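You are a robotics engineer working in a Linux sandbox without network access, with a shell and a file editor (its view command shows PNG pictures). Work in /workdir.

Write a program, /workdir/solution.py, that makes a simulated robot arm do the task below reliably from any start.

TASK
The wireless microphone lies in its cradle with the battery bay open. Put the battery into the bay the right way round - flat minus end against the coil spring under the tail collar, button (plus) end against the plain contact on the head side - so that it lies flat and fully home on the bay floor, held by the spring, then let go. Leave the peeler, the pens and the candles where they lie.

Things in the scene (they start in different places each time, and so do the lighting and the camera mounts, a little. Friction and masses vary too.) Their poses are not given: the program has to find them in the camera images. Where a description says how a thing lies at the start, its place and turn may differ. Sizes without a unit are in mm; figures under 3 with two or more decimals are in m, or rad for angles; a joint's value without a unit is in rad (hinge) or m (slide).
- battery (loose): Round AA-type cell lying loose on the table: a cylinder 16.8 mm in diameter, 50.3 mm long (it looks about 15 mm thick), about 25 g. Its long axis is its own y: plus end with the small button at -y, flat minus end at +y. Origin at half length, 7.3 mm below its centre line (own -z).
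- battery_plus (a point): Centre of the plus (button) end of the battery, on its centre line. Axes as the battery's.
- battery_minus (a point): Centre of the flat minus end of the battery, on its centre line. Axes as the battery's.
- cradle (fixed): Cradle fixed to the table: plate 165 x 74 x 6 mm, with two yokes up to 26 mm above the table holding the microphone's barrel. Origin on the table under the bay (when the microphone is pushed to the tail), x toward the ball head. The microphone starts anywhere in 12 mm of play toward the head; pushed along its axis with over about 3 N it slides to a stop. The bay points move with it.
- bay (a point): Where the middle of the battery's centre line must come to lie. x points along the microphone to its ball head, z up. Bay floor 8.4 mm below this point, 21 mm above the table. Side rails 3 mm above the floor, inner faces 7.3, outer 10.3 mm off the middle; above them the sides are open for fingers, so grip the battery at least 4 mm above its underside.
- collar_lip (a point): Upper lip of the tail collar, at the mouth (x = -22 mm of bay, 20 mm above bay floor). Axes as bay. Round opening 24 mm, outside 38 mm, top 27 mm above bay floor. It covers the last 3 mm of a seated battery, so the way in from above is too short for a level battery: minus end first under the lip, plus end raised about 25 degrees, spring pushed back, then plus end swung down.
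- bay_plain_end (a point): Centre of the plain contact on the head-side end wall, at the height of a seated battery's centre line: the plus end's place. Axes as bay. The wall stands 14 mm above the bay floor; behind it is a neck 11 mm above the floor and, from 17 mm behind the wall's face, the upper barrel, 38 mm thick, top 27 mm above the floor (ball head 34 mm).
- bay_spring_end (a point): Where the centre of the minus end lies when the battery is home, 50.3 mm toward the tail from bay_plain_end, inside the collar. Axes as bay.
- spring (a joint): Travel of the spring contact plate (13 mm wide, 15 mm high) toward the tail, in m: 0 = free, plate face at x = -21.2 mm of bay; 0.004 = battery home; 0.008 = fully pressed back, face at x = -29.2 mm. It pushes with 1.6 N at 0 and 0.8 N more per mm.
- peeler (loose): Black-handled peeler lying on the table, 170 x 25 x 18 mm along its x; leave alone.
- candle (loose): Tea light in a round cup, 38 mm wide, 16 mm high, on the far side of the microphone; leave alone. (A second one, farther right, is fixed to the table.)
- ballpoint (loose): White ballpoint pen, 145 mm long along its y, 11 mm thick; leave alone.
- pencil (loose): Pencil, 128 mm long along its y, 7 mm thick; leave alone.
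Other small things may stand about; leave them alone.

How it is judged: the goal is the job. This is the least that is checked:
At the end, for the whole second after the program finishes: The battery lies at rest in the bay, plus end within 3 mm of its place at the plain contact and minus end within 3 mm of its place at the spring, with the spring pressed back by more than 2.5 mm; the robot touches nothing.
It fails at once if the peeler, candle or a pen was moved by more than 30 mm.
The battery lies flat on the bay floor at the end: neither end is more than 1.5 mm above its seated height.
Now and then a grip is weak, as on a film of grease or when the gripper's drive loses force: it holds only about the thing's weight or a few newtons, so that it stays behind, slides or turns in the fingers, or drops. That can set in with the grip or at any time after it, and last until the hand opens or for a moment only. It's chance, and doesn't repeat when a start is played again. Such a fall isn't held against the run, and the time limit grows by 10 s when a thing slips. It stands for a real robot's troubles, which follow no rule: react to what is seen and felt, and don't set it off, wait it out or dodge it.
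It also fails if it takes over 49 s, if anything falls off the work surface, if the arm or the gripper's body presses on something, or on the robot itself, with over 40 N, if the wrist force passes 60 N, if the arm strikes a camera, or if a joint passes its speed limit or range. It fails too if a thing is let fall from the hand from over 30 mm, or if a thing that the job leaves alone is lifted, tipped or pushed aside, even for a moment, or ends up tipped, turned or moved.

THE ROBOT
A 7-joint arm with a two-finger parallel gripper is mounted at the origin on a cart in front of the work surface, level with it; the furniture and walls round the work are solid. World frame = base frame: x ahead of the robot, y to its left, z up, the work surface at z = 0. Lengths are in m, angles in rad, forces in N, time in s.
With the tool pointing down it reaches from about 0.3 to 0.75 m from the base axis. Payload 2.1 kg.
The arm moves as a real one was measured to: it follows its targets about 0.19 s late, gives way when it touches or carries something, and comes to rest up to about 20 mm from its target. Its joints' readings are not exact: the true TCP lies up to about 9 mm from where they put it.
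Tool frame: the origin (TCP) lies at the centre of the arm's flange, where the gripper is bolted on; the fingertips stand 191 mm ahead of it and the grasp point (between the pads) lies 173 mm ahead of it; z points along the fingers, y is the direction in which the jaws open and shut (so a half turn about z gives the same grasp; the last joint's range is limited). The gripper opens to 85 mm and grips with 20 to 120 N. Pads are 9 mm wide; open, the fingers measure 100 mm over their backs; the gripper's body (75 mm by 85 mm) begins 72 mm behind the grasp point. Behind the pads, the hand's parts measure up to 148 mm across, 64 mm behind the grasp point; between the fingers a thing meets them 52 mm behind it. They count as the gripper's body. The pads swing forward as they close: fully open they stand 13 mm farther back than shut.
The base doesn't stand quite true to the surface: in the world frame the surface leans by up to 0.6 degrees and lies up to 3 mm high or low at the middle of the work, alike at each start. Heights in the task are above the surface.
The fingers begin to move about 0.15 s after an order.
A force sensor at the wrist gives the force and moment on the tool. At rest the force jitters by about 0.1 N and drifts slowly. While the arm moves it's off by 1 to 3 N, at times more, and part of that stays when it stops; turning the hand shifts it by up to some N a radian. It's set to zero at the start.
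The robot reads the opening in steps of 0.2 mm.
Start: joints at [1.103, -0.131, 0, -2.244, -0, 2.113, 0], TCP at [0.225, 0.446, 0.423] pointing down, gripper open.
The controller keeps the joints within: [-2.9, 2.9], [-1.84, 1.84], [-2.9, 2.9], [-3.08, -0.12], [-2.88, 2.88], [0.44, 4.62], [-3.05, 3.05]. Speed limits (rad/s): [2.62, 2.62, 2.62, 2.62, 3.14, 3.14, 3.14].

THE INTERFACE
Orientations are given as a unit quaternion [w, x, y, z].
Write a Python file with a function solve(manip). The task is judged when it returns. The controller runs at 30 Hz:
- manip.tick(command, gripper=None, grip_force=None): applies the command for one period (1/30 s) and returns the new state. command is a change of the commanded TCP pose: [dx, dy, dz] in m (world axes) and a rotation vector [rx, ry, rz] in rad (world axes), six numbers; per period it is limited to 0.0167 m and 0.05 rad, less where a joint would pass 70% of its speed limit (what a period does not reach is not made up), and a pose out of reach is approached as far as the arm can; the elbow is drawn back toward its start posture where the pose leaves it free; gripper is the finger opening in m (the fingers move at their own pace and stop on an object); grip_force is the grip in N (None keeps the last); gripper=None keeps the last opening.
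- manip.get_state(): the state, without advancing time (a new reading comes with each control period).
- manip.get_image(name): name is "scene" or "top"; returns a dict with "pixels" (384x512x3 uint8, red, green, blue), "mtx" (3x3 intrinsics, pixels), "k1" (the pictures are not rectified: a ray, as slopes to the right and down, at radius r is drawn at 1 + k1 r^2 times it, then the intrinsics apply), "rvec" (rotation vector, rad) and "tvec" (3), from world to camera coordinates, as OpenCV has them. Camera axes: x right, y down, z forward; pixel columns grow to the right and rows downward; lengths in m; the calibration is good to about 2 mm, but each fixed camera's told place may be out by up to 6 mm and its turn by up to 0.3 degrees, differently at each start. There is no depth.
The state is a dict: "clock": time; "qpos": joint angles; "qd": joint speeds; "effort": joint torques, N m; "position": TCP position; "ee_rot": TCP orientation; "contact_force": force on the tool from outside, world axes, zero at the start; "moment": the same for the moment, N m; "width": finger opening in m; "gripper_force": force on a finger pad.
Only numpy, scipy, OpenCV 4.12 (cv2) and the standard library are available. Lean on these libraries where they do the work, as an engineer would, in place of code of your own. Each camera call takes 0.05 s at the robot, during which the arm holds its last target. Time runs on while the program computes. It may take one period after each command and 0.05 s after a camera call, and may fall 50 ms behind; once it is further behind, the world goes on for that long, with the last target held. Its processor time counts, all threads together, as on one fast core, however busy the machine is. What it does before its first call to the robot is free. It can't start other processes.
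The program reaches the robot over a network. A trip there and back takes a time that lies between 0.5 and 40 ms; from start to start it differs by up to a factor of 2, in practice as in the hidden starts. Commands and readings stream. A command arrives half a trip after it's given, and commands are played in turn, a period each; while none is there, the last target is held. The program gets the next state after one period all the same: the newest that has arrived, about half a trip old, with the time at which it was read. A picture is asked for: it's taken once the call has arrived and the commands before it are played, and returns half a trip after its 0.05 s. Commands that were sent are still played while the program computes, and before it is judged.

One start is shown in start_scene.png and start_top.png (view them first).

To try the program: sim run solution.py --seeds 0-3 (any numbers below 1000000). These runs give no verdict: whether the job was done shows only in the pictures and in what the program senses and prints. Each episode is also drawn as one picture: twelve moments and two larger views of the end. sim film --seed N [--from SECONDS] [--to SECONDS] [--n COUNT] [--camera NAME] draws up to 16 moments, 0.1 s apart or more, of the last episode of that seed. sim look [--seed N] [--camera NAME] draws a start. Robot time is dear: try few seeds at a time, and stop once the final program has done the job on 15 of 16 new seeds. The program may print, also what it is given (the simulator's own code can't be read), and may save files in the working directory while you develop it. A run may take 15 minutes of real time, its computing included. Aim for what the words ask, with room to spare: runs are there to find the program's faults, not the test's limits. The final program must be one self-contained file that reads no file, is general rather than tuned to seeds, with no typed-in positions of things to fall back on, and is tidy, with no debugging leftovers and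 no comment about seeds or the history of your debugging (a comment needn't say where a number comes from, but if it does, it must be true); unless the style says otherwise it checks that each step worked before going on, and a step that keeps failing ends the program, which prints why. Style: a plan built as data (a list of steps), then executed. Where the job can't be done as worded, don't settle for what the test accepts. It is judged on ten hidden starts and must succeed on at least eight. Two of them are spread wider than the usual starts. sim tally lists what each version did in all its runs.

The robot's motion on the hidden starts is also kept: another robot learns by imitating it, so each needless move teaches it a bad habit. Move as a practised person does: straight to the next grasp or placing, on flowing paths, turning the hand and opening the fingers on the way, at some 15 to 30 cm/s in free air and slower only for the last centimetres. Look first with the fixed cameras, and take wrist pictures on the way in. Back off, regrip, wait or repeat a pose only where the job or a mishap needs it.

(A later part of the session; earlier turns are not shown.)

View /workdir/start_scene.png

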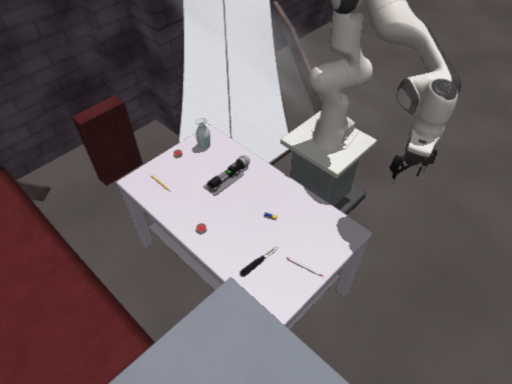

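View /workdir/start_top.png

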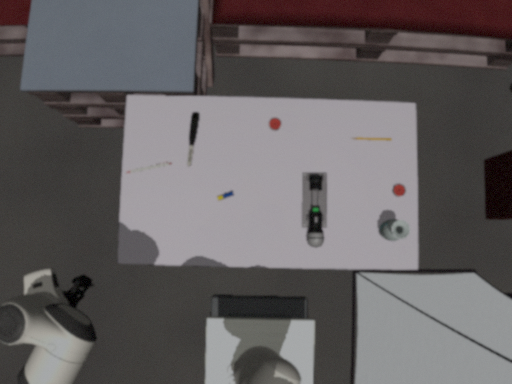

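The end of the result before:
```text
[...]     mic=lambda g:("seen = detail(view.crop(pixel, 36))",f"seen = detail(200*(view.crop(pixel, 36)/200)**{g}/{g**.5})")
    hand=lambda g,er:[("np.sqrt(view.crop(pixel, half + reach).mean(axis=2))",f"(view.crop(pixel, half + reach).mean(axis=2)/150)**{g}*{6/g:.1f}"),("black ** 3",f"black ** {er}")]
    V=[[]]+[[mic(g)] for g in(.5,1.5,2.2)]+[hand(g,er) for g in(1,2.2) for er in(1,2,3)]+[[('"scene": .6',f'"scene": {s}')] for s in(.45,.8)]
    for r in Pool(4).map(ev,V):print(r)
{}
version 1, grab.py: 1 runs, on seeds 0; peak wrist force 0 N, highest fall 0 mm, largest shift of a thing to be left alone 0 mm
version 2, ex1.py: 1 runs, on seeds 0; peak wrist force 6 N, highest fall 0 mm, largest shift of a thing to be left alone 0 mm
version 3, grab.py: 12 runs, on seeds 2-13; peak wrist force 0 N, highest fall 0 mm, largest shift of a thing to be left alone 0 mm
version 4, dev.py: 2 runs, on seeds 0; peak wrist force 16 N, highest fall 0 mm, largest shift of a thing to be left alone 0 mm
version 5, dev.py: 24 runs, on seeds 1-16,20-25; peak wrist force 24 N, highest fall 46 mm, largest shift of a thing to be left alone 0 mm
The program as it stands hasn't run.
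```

```bash
cd /workdir && sed -n 355,815p solution.py
```

```bash
cd /workdir && cat dev.py ov2.py v2.py ov.py summ.py; ls data; cat hooks.py
```

```text
    swing = width / MM / 2 - 5.7
    y, z = 13.2 + swing, 71.9 + np.sqrt(57.5 ** 2 - swing ** 2)
    knuckle, drive = np.array([y + 17.6, z - 4.1]), np.array([30.6, 66.9])
    dy, dz = knuckle - drive
    span = np.hypot(dy, dz)
    crank = np.arctan2(dz, dy) - np.arccos((span ** 2 + 31.7 ** 2 - 47.7 ** 2) / (2 * span * 31.7))
    elbow = drive + 32 * heading(crank)[:2]
    side = [link((13.2, 71.9, 5.2, 19.3), (y, z, 5.2, 12)),
            link((y, z, 5.2, 11.7), (*knuckle, 5.1, 11.7)),
            link((*knuckle, 5.1, 11.7), (*elbow, 6.4, 11.7)),
            link((*drive, 7, 5), (*elbow, 6, 5)),
            box((-6.5, 6.5), (y + 1.2, y + 5.4), (z, z + 34.6))]
    body = [post((0, 37.5), (44.6, 37.5), (48, 28)),
            np.vstack([box((-13, 13), (-19.7, 19.7), (45, 98.7)),
                       link((30.1, 67.5, 10.3, 13), (-30.1, 67.5, 10.3, 13))])]
    return [(1, points) for points in body + side + [p * [1, -1, 1] for p in side]]


WRIST_MODEL = [(1, post((-100, 48), (2, 48))),
               (1, box((0, 92), (-33, 33), (-50, 0)) @ axes(np.pi / 4).T)]


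# ---------------------------------------------------------------- pictures

def blur(image, sigma):
    return cv2.GaussianBlur(image, (0, 0), sigma)


def detail(image):
    """The image without its slow changes, such as haze and broad shading."""
    return image - blur(image, 1.5)


def gradient(image):
    return np.dstack([cv2.Sobel(image, cv2.CV_32F, *order) for order in ((1, 0), (0, 1))]) / 8


def solve_for(residual, unknowns, rounds=7):
    """Least squares from zero on drawn models; unknowns are scaled so that 1 is about a mm."""
    def jacobian(x):
        return np.column_stack([residual(x + s) - residual(x - s) for s in .5 * np.eye(unknowns)])

    return least_squares(residual, np.zeros(unknowns), jacobian, x_scale=3, loss="soft_l1",
                         f_scale=4, max_nfev=rounds).x


class View:
    """One picture with its camera's geometry."""

    SOFTNESS = {"scene": .6, "top": 1.0}    # optical blur, pixels
    OVERSAMPLE = 6

    def __init__(self, manip, name):
        shot = manip.get_image(name)
        self.pixels = shot["pixels"].astype(np.float32)
        self.matrix, self.k1 = np.array(shot["mtx"], float), shot["k1"]
        self.rot = Rotation.from_rotvec(np.ravel(shot["rvec"])).as_matrix()
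        self.origin = -self.rot.T @ np.ravel(shot["tvec"])
        self.softness = self.SOFTNESS[name]
        self.shift = np.zeros(2)            # correction to the calibration, pixels

    def project(self, points):
        local = (np.asarray(points) - self.origin) @ self.rot.T
        slope = local[..., :2] / local[..., 2:]
        slope = slope * (1 + self.k1 * np.sum(slope ** 2, axis=-1, keepdims=True))
        return slope @ self.matrix[:2, :2].T + self.matrix[:2, 2] + self.shift

    def ray(self, pixel):
        slope = cv2.undistortPoints(np.reshape(pixel - self.shift, (1, 1, 2)), self.matrix,
                                    np.array([self.k1, 0, 0, 0])).ravel()
        return np.r_[slope, 1] @ self.rot

    def point_at(self, pixel, height):
        ray = self.ray(pixel)
        return self.origin + ray * (height - self.origin[2]) / ray[2]

    def crop(self, centre, half):
        return cv2.getRectSubPix(self.pixels, (2 * half + 1,) * 2, tuple(np.round(centre)))

    def chroma(self, centre, half):
        """Colour without brightness: the table and the shadows on it come out as zero."""
        patch = self.crop(centre, half)
        white = np.median(self.crop(centre, 25), axis=(0, 1))
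        red, green, blue = np.moveaxis(patch * white.mean() / white, 2, 0)
        return np.dstack([red - green, (red + green) / 2 - blue])

    def even_chroma(self, centre, half):
        """Chroma that is about as strong in shadow as in light."""
        light = self.crop(centre, half).mean(axis=2, keepdims=True)
        return self.chroma(centre, half) / (light - .7 * light.min() + 5)

    def draw(self, model, centre, half, materials):
        """The share of each pixel of a crop that each material covers."""
        size, scale = 2 * half + 1, self.OVERSAMPLE
        labels = np.zeros((size * scale,) * 2, np.uint8)
        for material, points in model:
            corners = (self.project(points) - np.round(centre) + half + .5) * scale - .5
            hull = cv2.convexHull(np.round(corners * 16).astype(np.int32))
            cv2.fillConvexPoly(labels, hull, material, shift=4)
        layers = [cv2.resize(cv2.compare(labels, m + 1, cv2.CMP_EQ), (size, size),
                             interpolation=cv2.INTER_AREA) for m in range(materials)]
        return np.dstack([blur(layer.astype(np.float32) / 255, self.softness) for layer in layers])

    def workspace(self):
        """Mask of the table-level area that the arm can work in."""
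        outline = [[x, y, 0] for x in (.25, .85) for y in (-.55, 0, .55)]
        mask = np.zeros(self.pixels.shape[:2], np.float32)
        return cv2.fillConvexPoly(mask, cv2.convexHull(self.project(outline).astype(np.int32)), 1)

    def near(self, point, radius):
        centre = tuple(int(v) for v in self.project(point))
        return cv2.circle(np.zeros(self.pixels.shape[:2], np.float32), centre, radius, 1, -1)


def mismatch(layers, patch):
    """What is left of a patch once each layer has been given its best colour."""
    layers, patch = layers.reshape(-1, layers.shape[2]), patch.reshape(-1, patch.shape[2])
    colours = np.linalg.solve(layers.T @ layers + 1e-3 * np.eye(layers.shape[1]), layers.T @ patch)
    return (layers @ colours - patch).ravel().astype(float)


def green_spots(view, mask, count):
    red, green, blue = cv2.split(view.pixels)
    greenness = blur(green - np.maximum(red, blue), 1) * mask
    for _ in range(count):
        _, strength, _, pixel = cv2.minMaxLoc(greenness)
        if strength > 10:
            yield np.array(pixel, float)
        cv2.circle(greenness, pixel, 8, 0, -1)


def spot_microphone(top):
    """Rough place of the green patch on the neck, and the heading of the head:
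    along the right line the barrel and collar are dark, the bay and head light."""
    dark, light = [14, 45, 55, -65, -80, -90], [-20, -35, 80, 100]
    weights = np.r_[np.full(len(dark), -1 / len(dark)), np.full(len(light), 1 / len(light))]
    yaws = np.radians(np.arange(0, 360, 2))
    offsets = np.array([np.outer(dark + light, heading(yaw)) * MM for yaw in yaws])
    grey = blur(top.pixels.mean(axis=2), 1.5)
    found = []
    for pixel in green_spots(top, top.workspace(), 3):
        patch = top.point_at(pixel, .032)
        samples = cv2.remap(grey, top.project(patch + offsets).astype(np.float32), None,
                            cv2.INTER_LINEAR)
        score = samples @ weights
        found.append((score.max(), patch, yaws[score.argmax()]))
    require(found, "the microphone is not in the top picture")
    return max(found, key=lambda entry: entry[0])[1:]


def fit_microphone(view, patch, yaw):
    """Point on the table under the bay, heading, and play left toward the tail."""
    pixel = next(green_spots(view, view.near(patch, 12), 1), None)
    require(pixel is not None, "the microphone is hidden")
    start = view.point_at(pixel, .032) - .034 * heading(yaw)
    seen = detail(view.crop(pixel, 36))

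    def unpack(x):
        return np.r_[start[:2] + x[:2] * MM, 0], yaw + x[2] / 100, 6 + x[3]

    def residual(x):
        origin, turn, slide = unpack(x)
        model = placed(microphone_model(slide), origin, axes(turn))
        return mismatch(detail(view.draw(model, pixel, 36, 6)), seen)

    origin, yaw, slide = unpack(solve_for(residual, 4))
    return origin, yaw, np.clip(slide, 0, 12) * MM


def spot_battery(view, mask):
    """Pixels of the blue and the yellow part, or None: the bluest spot with yellow beside it."""
    red, green, blue = cv2.split(view.pixels - cv2.blur(view.pixels, (25, 25)))
    blueness = blur(blue - (red + green) / 2 - np.abs(red - green) / 4, 1)
    yellowness = blur(np.minimum(red, green) - blue, 1)
    beside = cv2.dilate(yellowness, cv2.getStructuringElement(cv2.MORPH_ELLIPSE, (19, 19)))
    _, strength, _, pixel = cv2.minMaxLoc(np.sqrt(blueness.clip(0) * beside.clip(0)) * mask)
    if strength < 12:
        return None

    def centre(colour):
        window = cv2.getRectSubPix(colour, (25, 25), pixel)
        moments = cv2.moments((window - window.max() / 2).clip(0))
        return np.array([moments["m10"], moments["m01"]]) / moments["m00"] + pixel - 12

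    return centre(blueness), centre(yellowness)


def fit_lying_battery(view, spots, height):
    """Centre and heading of a battery that lies level at a known height."""
    blue, yellow = (view.point_at(pixel, height) for pixel in spots)
    start, yaw = .69 * blue + .31 * yellow, bearing(blue - yellow)
    pixel = view.project(start)
    seen = view.chroma(pixel, 14)

    def unpack(x):
        return start + np.r_[x[:2], 0] * MM, yaw + x[2] / 20

    def residual(x):
        centre, turn = unpack(x)
        return mismatch(view.draw(battery_model(view, centre, axes(turn)), pixel, 14, 2), seen)

    return unpack(solve_for(residual, 3))


def resting_edge(tilt):
    """Bay x of the minus end's top edge, for a battery that stands on the floor
    with that end and leans against or on the end wall with the other."""
    run = min(2 * HALF_LENGTH * np.cos(tilt), WALL / np.tan(max(tilt, 1e-3)))
    return HALF_LENGTH - run - 2 * RADIUS * np.sin(tilt)


def battery_place(bay, yaw, edge_x, tilt, height=0.0):
    """Centres of the battery and of its minus end, with that end's top edge at
    bay x = edge_x and its bottom edge `height` above the floor."""
    end = [edge_x + RADIUS * np.sin(tilt), 0, RADIUS * (np.cos(tilt) - 1) + height]
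    end = bay + axes(yaw) @ end
    return end + HALF_LENGTH * axes(yaw, tilt)[:, 0], end


def fit_battery_in_bay(view, bay, yaw, play):
    """How far the microphone has slid, the tilt of a battery resting in the bay,
    and the share of the colour seen around the bay that such a battery accounts for."""
    pixel = view.project(bay)
    seen = view.even_chroma(pixel, 13)

    def cost(slid, tilt):
        here = bay - slid * heading(yaw)
        behind, in_front = neck_and_collar(here, yaw)
        centre, _ = battery_place(here, yaw, resting_edge(tilt or 0), tilt or 0)
        battery = [] if tilt is None else battery_model(view, centre, axes(yaw, tilt))
        return np.sum(mismatch(view.draw(behind + battery + in_front, pixel, 13, 3), seen) ** 2)

    slides, tilts = play + np.arange(-13, 2) * MM, np.radians(np.arange(0, 37, 2))
    _, slid, _ = min((cost(s, t), s, t) for s in slides[::2] for t in tilts[::6])
    least, tilt = min((cost(slid, t), t) for t in tilts)
    least, slid = min((cost(s, tilt), s) for s in slid + np.arange(-2, 3) * MM)
    return min(slid, play), tilt, 1 - least / cost(slid, None)


def outline_misfit(view, arm):
    """Pixel shifts around the view's own, and for each how badly the gripper's
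    outline lies on the picture (scaled like a chi-square)."""
    half, reach, zoom, width = 28, 8, 10, arm.state["width"]
    pixel = view.project(arm.flange[0] + .09 * arm.flange[1][:, 2])
    pale = WRIST_MODEL + finger_model(width, 1) + finger_model(width, -1)
    black, masked = (view.draw(placed(model, *arm.flange), pixel, half, 1)[..., 0]
                     for model in (gripper_model(width), pale))
    black = black ** 3      # dark shapes look about half a pixel smaller than they are
    edges = gradient(black) * (1 - np.clip(3 * blur(masked, .8), 0, 1))[..., None]
    seen = gradient(np.sqrt(view.crop(pixel, half + reach).mean(axis=2)))
    score = cv2.resize(-cv2.matchTemplate(seen, edges, cv2.TM_CCORR), None, fx=zoom, fy=zoom,
                       interpolation=cv2.INTER_LANCZOS4)
    offsets = (np.arange(len(score)) + .5) / zoom - .5 - reach
    misfit = 40 * (1 - score / max(score.max(), np.sum(edges ** 2), 1))
    return view.shift + np.dstack(np.meshgrid(offsets, offsets)), misfit


def register_hand(view, arm, doubt):
    """The camera's pixel shift as the gripper shows it; `doubt` is that of the view's own."""
    shifts, misfit = outline_misfit(view, arm)
    surprise = np.minimum(np.sum((shifts - view.shift) ** 2, axis=2) / doubt ** 2, 12)
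    return shifts.reshape(-1, 2)[np.argmin(misfit + surprise)]


def fit_held_battery(view, arm, centre, rot, bay, bay_yaw):
    """The camera's pixel shift as hand and battery show it together, how far the battery
    sits from `centre` along its axis, and the share of the colour seen that it accounts for."""
    known_shift, bay_pixel, pixel = view.shift, view.project(bay), view.project(centre)
    shifts, misfit = outline_misfit(view, arm)
    outline = RectBivariateSpline(shifts[0, :, 0], shifts[:, 0, 1], misfit.T, kx=1, ky=1)
    seen = view.chroma(pixel, 14)
    width, near_side = arm.state["width"], np.sign((view.origin - centre) @ arm.flange[1][:, 1])
    in_front = placed(as_mask(gripper_model(width) + finger_model(width, near_side)), *arm.flange)

    def left_over(offset, slid):
        view.shift = known_shift + offset
        model, _ = neck_and_collar(view.point_at(bay_pixel, bay[2]), bay_yaw)
        if slid is not None:
            model += battery_model(view, centre + slid * rot[:, 0], rot) + in_front
        return np.sum(mismatch(view.draw(model, pixel, 14, 3), seen) ** 2)

    def cost(x):        # shift in pixels, slide in units of 4 mm
        colour = 70 * left_over(x[:2], 4 * MM * x[2]) / unexplained
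        return colour + outline.ev(*known_shift + x[:2]) + x @ (x * [.2, .2, 1.5])

    unexplained = left_over(np.zeros(2), None)
    start = min(([u, v, 0.0] for u in range(-2, 4) for v in range(-2, 4)),
                key=lambda x: cost(np.array(x)))
    x = minimize(cost, start, method="Nelder-Mead", options={
        "initial_simplex": start + .6 * np.eye(4, 3), "xatol": .04, "fatol": .1, "maxfev": 90}).x
    share = 1 - left_over(x[:2], 4 * MM * x[2]) / unexplained
    return known_shift + x[:2], 4 * MM * x[2], share


# ---------------------------------------------------------------- the job

Step = namedtuple("Step", "name action")


class Job:
    """What is known of the scene, and the steps that act on it."""

    def __init__(self, manip):
        self.manip, self.arm = manip, Arm(manip)
        self.shift = np.zeros(2)            # scene camera's error relative to the arm, pixels
        self.table = TABLE_HEIGHT           # surface height, by the arm's readings
        self.table_felt = self.backed_out = self.pressed_home = False
        self.off = np.zeros(3)              # hand's offset from its planned place, in bay axes
        self.scene = None                   # the newest scene picture
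        self.bay = self.bay_pixel = self.bay_yaw = self.patch_from_top = None
        self.play = None                    # how far the microphone can still slide to the tail
        self.battery_pixel = self.battery_yaw = self.battery_height = None
        self.sense = None                   # +1 if the tool's x axis points to the plus end
        self.grip = self.lean = self.planned_lean = None
        self.entry = self.stop = self.tilt = self.off_at_stop = None
        self.trim = None                    # integral term of the force control

    # Geometry.

    def table_at(self, point):
        return self.table + TABLE_SLOPE @ (point[:2] - WORK_MIDDLE)

    def locate(self, pixel, height):
        """Where a thing seen at a scene pixel is, given its height above the table."""
        self.scene.shift = self.shift
        rough = self.scene.point_at(pixel, self.table + height)
        return self.scene.point_at(pixel, self.table_at(rough) + height)

    def hand_for(self, centre, yaw, tilt):
        """Hand pose that puts the held battery here."""
        return np.r_[centre + axes(yaw, tilt) @ self.grip,
                     yaw + (self.sense < 0) * np.pi, self.sense * (self.lean - tilt)]

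    def in_bay(self, edge_x, tilt, height=0.0):
        """Hand pose, and where the minus end is, for a place of the battery in the bay."""
        centre, end = battery_place(self.bay, self.bay_yaw, edge_x, tilt, height)
        return self.hand_for(centre, self.bay_yaw, tilt), end

    def choose_turn(self, centre, yaw):
        """Pick, of the two ways round, the one that the last joint can follow
        from battery to bay with the least turning; set both headings for it."""
        options = []
        for sense in (1, -1):
            flip, yaws, excess = (sense < 0) * np.pi, [], []
            for point, wanted in ((centre, yaw), (self.bay, self.bay_yaw)):
                joint = wrap(bearing(point) - wanted - flip)
                yaws.append(bearing(point) - np.clip(joint, -WRIST_RANGE, WRIST_RANGE))
                excess.append(max(0, abs(joint) - WRIST_RANGE))
            turning = abs(yaws[0] - self.arm.pose[3]) + abs(yaws[1] - yaws[0])
            cost = turning + 60 * excess[0] + 1e3 * (excess[1] > 0)
            options.append((cost, sense, yaws[0] - flip, yaws[1] - flip))
        _, self.sense, self.battery_yaw, self.bay_yaw = min(options)

    def choose_lean(self, centre, yaw):
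        """The hand grips leaning toward the plus end, which spares it part of the lean
        at the bay: more where the arm is stretched, less where a lean toward the
        base would line the wrist up with the forearm."""
        bay_reach, pick_reach = np.hypot(*self.bay[:2]), np.hypot(*centre[:2])
        lean = np.interp(bay_reach, [.44, .56, .66, .72], [5, 12, 12, 17])
        if heading(yaw) @ centre < -.5 * pick_reach:
            needed = np.interp(bay_reach, [.58, .72], [5, 15])
            lean = min(lean, max(needed, np.interp(pick_reach, [.42, .52], [5, 12])))
        self.planned_lean = np.radians(lean)

    def look(self):
        self.scene = View(self.manip, "scene")
        self.scene.shift = self.shift
        self.arm.read(self.manip.get_state())
        return self.scene

    def holding(self):
        return HELD_WIDTH[0] < self.arm.state["width"] < HELD_WIDTH[1]

    def gripping(self):
        return self.arm.state["gripper_force"] > WEAK_FORCE

    def close_fingers(self, failure):
        arm = self.arm
        arm.opening = 0.0
        firm = arm.hold(lambda: arm.state["gripper_force"] > .6 * GRIP_FORCE, .7)
        require(self.holding(), "the fingers closed on nothing", failure)
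        require(firm, "the grip is weak", failure)

    def open_fingers(self):
        arm = self.arm
        arm.opening = OPENING
        require(arm.hold(lambda: arm.state["width"] > .022, 1), "the fingers did not open")

    def press(self, edge_x, tilt, along, down, regulate=(1, 1, 1), share=0.0):
        """One period of force control in the bay. `regulate` picks the bay axes with
        force feedback; `share` moves the load from the minus end to the grip."""
        arm, rot = self.arm, axes(self.bay_yaw)
        pose, end = self.in_bay(edge_x, tilt)
        wanted = np.array([-along, 0, -down])
        error = (wanted + arm.force @ rot) * regulate
        self.trim = np.clip(self.trim + 2.5 * DT * error, -8, 8)
        arm.step(pose, rot @ (wanted + self.trim + .2 * error), end + share * (pose[:3] - end))
        self.off = (arm.tip - pose[:3]) @ rot
        require(self.holding(), "the battery left the fingers", Slipped)
        require(arm.opening == LOOSE_WIDTH or self.gripping(), "the grip went weak", Slipped)

    def start_pressing(self, edge_x, tilt):
        """Note where the battery stands in the bay as force control takes over."""
        self.arm.give_way()
        off = self.arm.tip - self.in_bay(edge_x, tilt)[0][:3]
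        self.entry = edge_x + off @ heading(self.bay_yaw), tilt
        self.trim = np.zeros(3)

    def note_battery(self, centre, yaw, height=RADIUS):
        self.battery_pixel, self.battery_height = self.scene.project(centre), height
        self.choose_turn(centre, yaw)
        self.choose_lean(centre, yaw)

    def beside_microphone(self, point, margin):
        x, y, _ = (point - self.bay) @ axes(self.bay_yaw)
        return -.07 - margin < x < .145 + margin and abs(y) < margin

    def wait_until_still(self, picture):
        """The last view and the battery's spots in it, once they have stopped moving."""
        last = None
        for _ in range(20):
            view = picture()
            spots = spot_battery(view, view.workspace())
            if spots is None or (last is not None and np.linalg.norm(spots[0] - last) < .3):
                return view, spots
            last = spots[0]
            self.arm.hold(lambda: False, .2)
        raise Lost("the battery keeps rolling")

    # The steps of the plan.

    def survey(self):
        top, scene = View(self.manip, "top"), self.look()
        patch, yaw = spot_microphone(top)
        origin, self.bay_yaw, self.play = fit_microphone(scene, patch, yaw)
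        self.patch_from_top = patch
        self.bay_pixel = scene.project(origin + (FLOOR + RADIUS) * UP)
        self.bay = self.locate(self.bay_pixel, FLOOR + RADIUS)
        spots = spot_battery(top, top.workspace())
        require(spots, "the battery is not in the top picture")
        spots = spot_battery(scene, scene.near(top.point_at(spots[0], RADIUS), 12))
        require(spots, "the battery is not in the scene picture")
        self.note_battery(*fit_lying_battery(scene, spots, RADIUS))
        self.shift = register_hand(scene, self.arm, 3)

    def reach(self):
        arm = self.arm
        self.grip, self.lean = GRIP, self.planned_lean
        above = self.locate(self.battery_pixel, self.battery_height) + .03 * UP
        arm.opening = NARROW_OPENING if self.beside_microphone(above, .065) else OPENING
        goal = self.hand_for(above, self.battery_yaw, 0)
        arm.move(goal, drop=min(.07, np.linalg.norm(goal[:2] - arm.pose[:2])))
        self.shift = register_hand(self.look(), arm, 1)

    def grasp(self):
        """Feel the table beside the battery, rise so that the fingertips will
        clear the bay's rails, and close."""
        arm = self.arm
        centre = self.locate(self.battery_pixel, self.battery_height)
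        goal = self.hand_for(centre, self.battery_yaw, 0)
        goal[2] = centre[2] - RADIUS + PAD_WIDTH / 2 * np.sin(self.lean) - TIP_SWING
```

```text
import pickle,copy,os,time,numpy as np
SRC=open('/workdir/solution.py').read()
OPT=eval(open('/workdir/opts.txt').read())
class Rec:
    def __init__(s,m):s.m=m;s.log=[];s.ims=[];s.name='';s.job=None;s.hook=None;s.t0=0
    def get_state(s):
        st=s.m.get_state()
        if s.ims and s.ims[-1]['state'] is None:s.ims[-1]['state']=st
        return st
    def tick(s,c,g=None,f=None):
        if s.hook:g,f=s.hook(s,g,f)
        st=s.m.tick(c,g,f);s.log.append((s.name,s.job.arm.pose.copy(),st,np.array(c),s.job.arm.force_zero.copy()));return st
    def get_image(s,n):
        b=s.m.get_state();im=s.m.get_image(n);s.ims.append(dict(step=s.name,cam=n,im=im,before=b,state=None));return im
def solve(m):
    G={'__name__':'sol'};exec(compile(SRC,'solution.py','exec'),G);r=Rec(m);snaps=[]
    def wrapstep(st):
        def act(job):
            r.job=job;r.name=st.action.__name__;r.t0=len(r.log)
            try:return st.action(job)
            finally:snaps.append((r.name,job.arm.state['clock'],job.arm.tip.copy(),{k:copy.deepcopy(v) for k,v in vars(job).items() if isinstance(v,(float,int,np.ndarray,bool,str,tuple))}))
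        return st._replace(action=act)
    G['PLAN']=[wrapstep(x) for x in G['PLAN']];G['REMEDIES']={k:[wrapstep(x) for x in v] for k,v in G['REMEDIES'].items()}
    X={};exec(open('/workdir/hooks.py').read(),X)
    if OPT.get('hook'):r.hook=X[OPT['hook']]
    try:
        G['solve'](r);r.hook=None
        if OPT.get('after'):r.name='after';X[OPT['after']](r,G)
    finally:
        k=len([f for f in os.listdir('data') if f.startswith('r')])
        while True:
            try:open('data/r%d.pkl'%k,'x').close();break
            except FileExistsError:k+=1
        pickle.dump(dict(log=r.log,ims=r.ims,snaps=snaps),open('data/r%d.pkl'%k,'wb'))
        print('r%d'%k,' '.join('%s:%.1f'%(n,t) for n,t,_,_ in snaps))
from ov import *
out=[]
for r in sys.argv[1:]:
    d=pickle.load(open(f'data/r{r}.pkl','rb'))
    for e in d['ims']:
        if e['step']!='verify':continue
        J=[s for s in d['snaps'] if s[0]==e['step'] and s[1]>=M(e).get_state()['clock']-1e-6][0][3]
        v=S.View(M(e),'scene');v.shift=J['shift'];H=12;Z=12;px=v.project(J['bay'])
        o=cv2.resize(255*(v.crop(px,H)/255)**.7,None,fx=Z,fy=Z,interpolation=cv2.INTER_CUBIC).clip(0,255).astype(np.uint8);o2=o.copy()
        c,_=S.battery_place(J['bay'],J['bay_yaw'],S.resting_edge(0),0)
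        outline(o2,v,S.battery_model(v,c,S.axes(J['bay_yaw'])),px,H,Z,(255,255,255))
        m=S.microphone_model(0);outline(o2,v,S.placed([m[-4],m[-1]],J['bay']-[0,0,.0294],S.axes(J['bay_yaw'])),px,H,Z,(0,255,255))
        cv2.putText(o,f"r{r} {np.degrees(J['tilt']):.0f}",(5,20),0,.7,(255,0,0),2);out.append(np.vstack([o,o2]))
out+=[out[0]*0]*(-len(out)%6)
cv2.imwrite('/tmp/m.png',np.vstack([np.hstack(out[i:i+6]) for i in range(0,len(out),6)])[...,::-1])
from ov import *
from solution import *
import glob
D=[]
for r in range(1,len(glob.glob('data/r*.pkl'))):
    d=pickle.load(open(f'data/r{r}.pkl','rb'))
    for e in d['ims']:
        if e['step']!='verify':continue
        J=[s for s in d['snaps'] if s[0]=='release' and s[1]<=M(e).get_state()['clock']][-1][3]
        v=S.View(M(e),'scene');v.shift=J['shift'];D.append((r,v,J['bay'],J['bay_yaw'],J.get('play',J.get('slide'))))
HUE=np.array([[.2,.98],[-.45,-.89],[-.96,.28]])
def fit(view,bay,yaw,play,norm,hue,yb,cr):
    pixel = view.project(bay);seen = view.chroma(pixel, 13);lum=view.crop(pixel,13).mean(2)
    if norm: seen=seen/(lum-norm*lum.min()+5)[...,None]*50
    *_, patch, _, _, collar = microphone_model(0);collar=(0,rod((-65,cr),(-22,cr),z=29))
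    def cost(slid, tilt):
        here = bay - slid * heading(yaw)
        behind, in_front = (placed(model, here - (FLOOR + RADIUS) * UP, axes(yaw)) for model in ([(3, patch[1])], as_mask([collar])))
        centre, _ = battery_place(here, yaw, resting_edge(tilt or 0), tilt or 0)
        battery = [] if tilt is None else placed([(2, rod((yb, 7), (23.5, 7))),(1, rod((-25, 7), (yb, 7)))], centre, axes(yaw, tilt))
        L=view.draw(behind + battery + in_front, pixel, 13, 3)
        if not hue:return np.sum(mismatch(L, seen) ** 2)
        A=(L[:,:,None,:]*HUE.T).reshape(-1,3);return np.sum(mismatch(A[None],seen.reshape(1,-1,1))**2)
    slides, tilts = play + np.arange(-13, 2) * MM, np.radians(np.arange(0, 37, 2))
    _, slid, _ = min((cost(s, t), s, t) for s in slides[::2] for t in tilts[::5])
    least, tilt = min((cost(slid, t), t) for t in tilts)
    least, slid = min((cost(s, tilt), s) for s in slid + np.arange(-2, 3) * MM)
    least, tilt = min((cost(slid, t), t) for t in tilts)
    return '%2.0f'%np.degrees(tilt)
print(' '*22,*['%2d'%d[0] for d in D])
for norm in(0,.01,.7):
  for hue in(0,1):
    for yb,cr in((-8.5,18),(-6.5,18),(-6.5,17)):print('%-22s'%str((norm,hue,yb,cr)),*[fit(*d[1:],norm,hue,yb,cr) for d in D])
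import pickle,sys,numpy as np,cv2,solution as S
np.set_printoptions(precision=2,suppress=True,linewidth=200)
class M:
    def __init__(s,e):s.e=e
    def get_state(s):return s.e['state'] or s.e['before']
    def get_image(s,n):return s.e['im']
def outline(o,v,model,px,H,Z,col):
    for m,p in model:
        u=(v.project(p)-np.round(px)+H+.5)*Z-.5;cv2.polylines(o,[cv2.convexHull(u.astype(np.int32))],True,col,1)
if __name__=='__main__':
  rows=[]
  for r in sys.argv[1:]:
    d=pickle.load(open(f'data/r{r}.pkl','rb'));row=[]
    for e in d['ims']:
        if e['step'] not in('reach','aim','verify'):continue
        J=[s for s in d['snaps'] if s[0]==e['step'] and s[1]>=M(e).get_state()['clock']-1e-6][0][3]
        v=S.View(M(e),'scene');a=S.Arm(M(e));v.shift=J['shift'];H=20;Z=12;px=v.project(a.tip+[0,0,.01 if e['step']!='verify' else -.04])
        o=cv2.resize(255*(v.crop(px,H)/255)**.7,None,fx=Z,fy=Z,interpolation=cv2.INTER_CUBIC).clip(0,255).astype(np.uint8)
        outline(o,v,S.placed(S.gripper_model(a.state['width'])[2:],*a.flange),px,H,Z,(255,0,0))
        if e['step']=='aim':
            s=J['sense'];R=a.flange[1]@np.diag([1,-1,-1])@S.axes(0,s*J['lean'])@S.axes((s<0)*np.pi);c=a.tip-R@J['grip']
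            outline(o,v,S.battery_model(v,c,R),px,H,Z,(255,255,255))
        if e['step']!='reach':outline(o,v,S.placed(S.microphone_model(J['play'])[4:],J['bay']-[0,0,.0294],S.axes(J['bay_yaw'])),px,H,Z,(0,255,255))
        row.append(o)
    rows.append(np.hstack((row+[row[0]*0]*3)[:3]))
  cv2.imwrite('/tmp/m.png',np.vstack(rows)[...,::-1])
import pickle,sys,numpy as np
from lib import *
np.set_printoptions(precision=1,suppress=True,linewidth=220,floatmode='fixed',sign=' ')
for r in sys.argv[1:]:
    d=pickle.load(open(f'data/r{r}.pkl','rb'));S={}
    for n,t,tip,j in d['snaps']:S.setdefault(n,(t,tip,j))
    try:
        g=S['grasp'][2];o=f"r{r} sense{g['sense']:2d} pick{S['grasp'][1][:2]*1e3} tab {g['table']*1e3:.1f} grip{g['grip'][::2]*1e3} sh{g['shift']}"
        a=S['aim'][2];o+=f" dsh{a['shift']-g['shift']} da {(a['grip']-g['grip'])[0]*1e3:.1f}"
        l=S['lower'][2];B=Ro.from_euler('z',l['bay_yaw']).as_matrix();o+=f" bay{l['bay'][:2]*1e3} yaw {np.degrees(l['bay_yaw'])%360:.0f} dz {(l['bay']-a['bay'])[2]*1e3:.1f}"
        for n in('push','swing','seat'):
            e=[x for x in d['log'] if x[0]==n and x[2]['clock']<=S[n][0]+1e-6][-1];o+=f" {n}{(S[n][1]-e[1][:3])@B*1e3}"
        v=S['verify'][2];o+=f" tilt {np.degrees(v['tilt']):.0f} play {l['play']*1e3:.1f}>{v['play']*1e3:.1f}"
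    except Exception as e:o+=' '+repr(e)
    print(o)
ex1.pkl
g0.pkl
g1.pkl
g10.pkl
g11.pkl
g12.pkl
g2.pkl
g3.pkl
g4.pkl
g5.pkl
g6.pkl
g7.pkl
g8.pkl
g9.pkl
grav.pkl
mic.pkl
r0.pkl
r1.pkl
r10.pkl
r11.pkl
r12.pkl
r13.pkl
r14.pkl
r15.pkl
r16.pkl
r17.pkl
r18.pkl
r19.pkl
r2.pkl
r20.pkl
r21.pkl
r22.pkl
r23.pkl
r24.pkl
r25.pkl
r3.pkl
r4.pkl
r5.pkl
r6.pkl
r7.pkl
r8.pkl
r9.pkl
import numpy as np
def probe(r,G):
    j=r.job;a=j.arm;rel=[l for l in r.log if l[0]=='release'][-25][1];a.opening=0.0;h=G['heading'](j.bay_yaw);side=np.cross([0,0,1],h)
    seat=[l for l in r.log if l[0]=='seat'][-1];R=G['Rotation'].from_quat(seat[2]['ee_rot'],scalar_first=True).as_matrix();tip=seat[2]['position']+.191*R[:,2]
    base=tip-j.grip[0]*h;out=[]
    for x in(.016,-.010,.016,-.010):
        p=np.r_[base+x*h,a.pose[3],seat[1][4]];p[2]=j.bay[2]+.0084+.006;a.move(p,rise=.004,drop=.004,speed=.08);a.hold(lambda:False,.3);a.tare();tr=[]
        for i in range(110):
            a.step(a.pose-[0,0,.0002,0,0]);tr.append((a.tip[2]-j.bay[2]-.0084,a.force[2],(a.tip-base)@h))
            if a.force[2]>5:break
        tr=np.array(tr);k=len(tr)-1
        while k>0 and tr[k,1]>.7:k-=1
        out.append('x%.0f first %.2f firm %.2f'%(tr[-1,2]*1e3,tr[k,0]*1e3,tr[-1,0]*1e3));a.give_way()
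    print(' | '.join(out));a.move(a.pose+[0,0,.05,0,0])
def weak(step,tick,width,dur=None):
    st={'on':None,'done':False}
    def hook(r,g,f):
        n=len(r.log)
        if st['on'] is None and r.name==step and n-r.t0>=tick:st['on']=n
        if st['on'] is not None and not st['done']:
            if (g is not None and g>.02) or (dur and n-st['on']>dur):st['done']=True
            else:return width,f
        return g,f
    return hook
weak_lower=weak('lower',0,.0166);weak_push=weak('push',8,.0166);weak_swing=weak('swing',10,.0166);weak_swing2=weak('swing',16,.0166)
drop_lift=weak('carry',0,.0185);drop_mid=weak('carry',22,.0185,8);drop_late=weak('carry',48,.0185,8);drop_aim=weak('lower',0,.0185)
def near_bay(dist):
    st={'on':None}
    def hook(r,g,f):
        n=len(r.log)
        if st['on'] is None and r.name=='carry' and np.linalg.norm((r.job.arm.tip-r.job.bay)[:2])<dist:st['on']=n
        if st['on'] is not None and n-st['on']<5:return .021,f
        return g,f
    return hook
drop_near=near_bay(.10);drop_over=near_bay(.035);weak_carry=weak('carry',14,.0165)
def skew(r,g,f):
    if r.name=='lower' and len(r.log)==r.t0 and not hasattr(r,'sk'):r.sk=0
    if r.name=='aim':pass
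    if r.name=='carry' and not hasattr(r,'done'):
        r.done=1;r.job.lean+=.3
    return g,f
```

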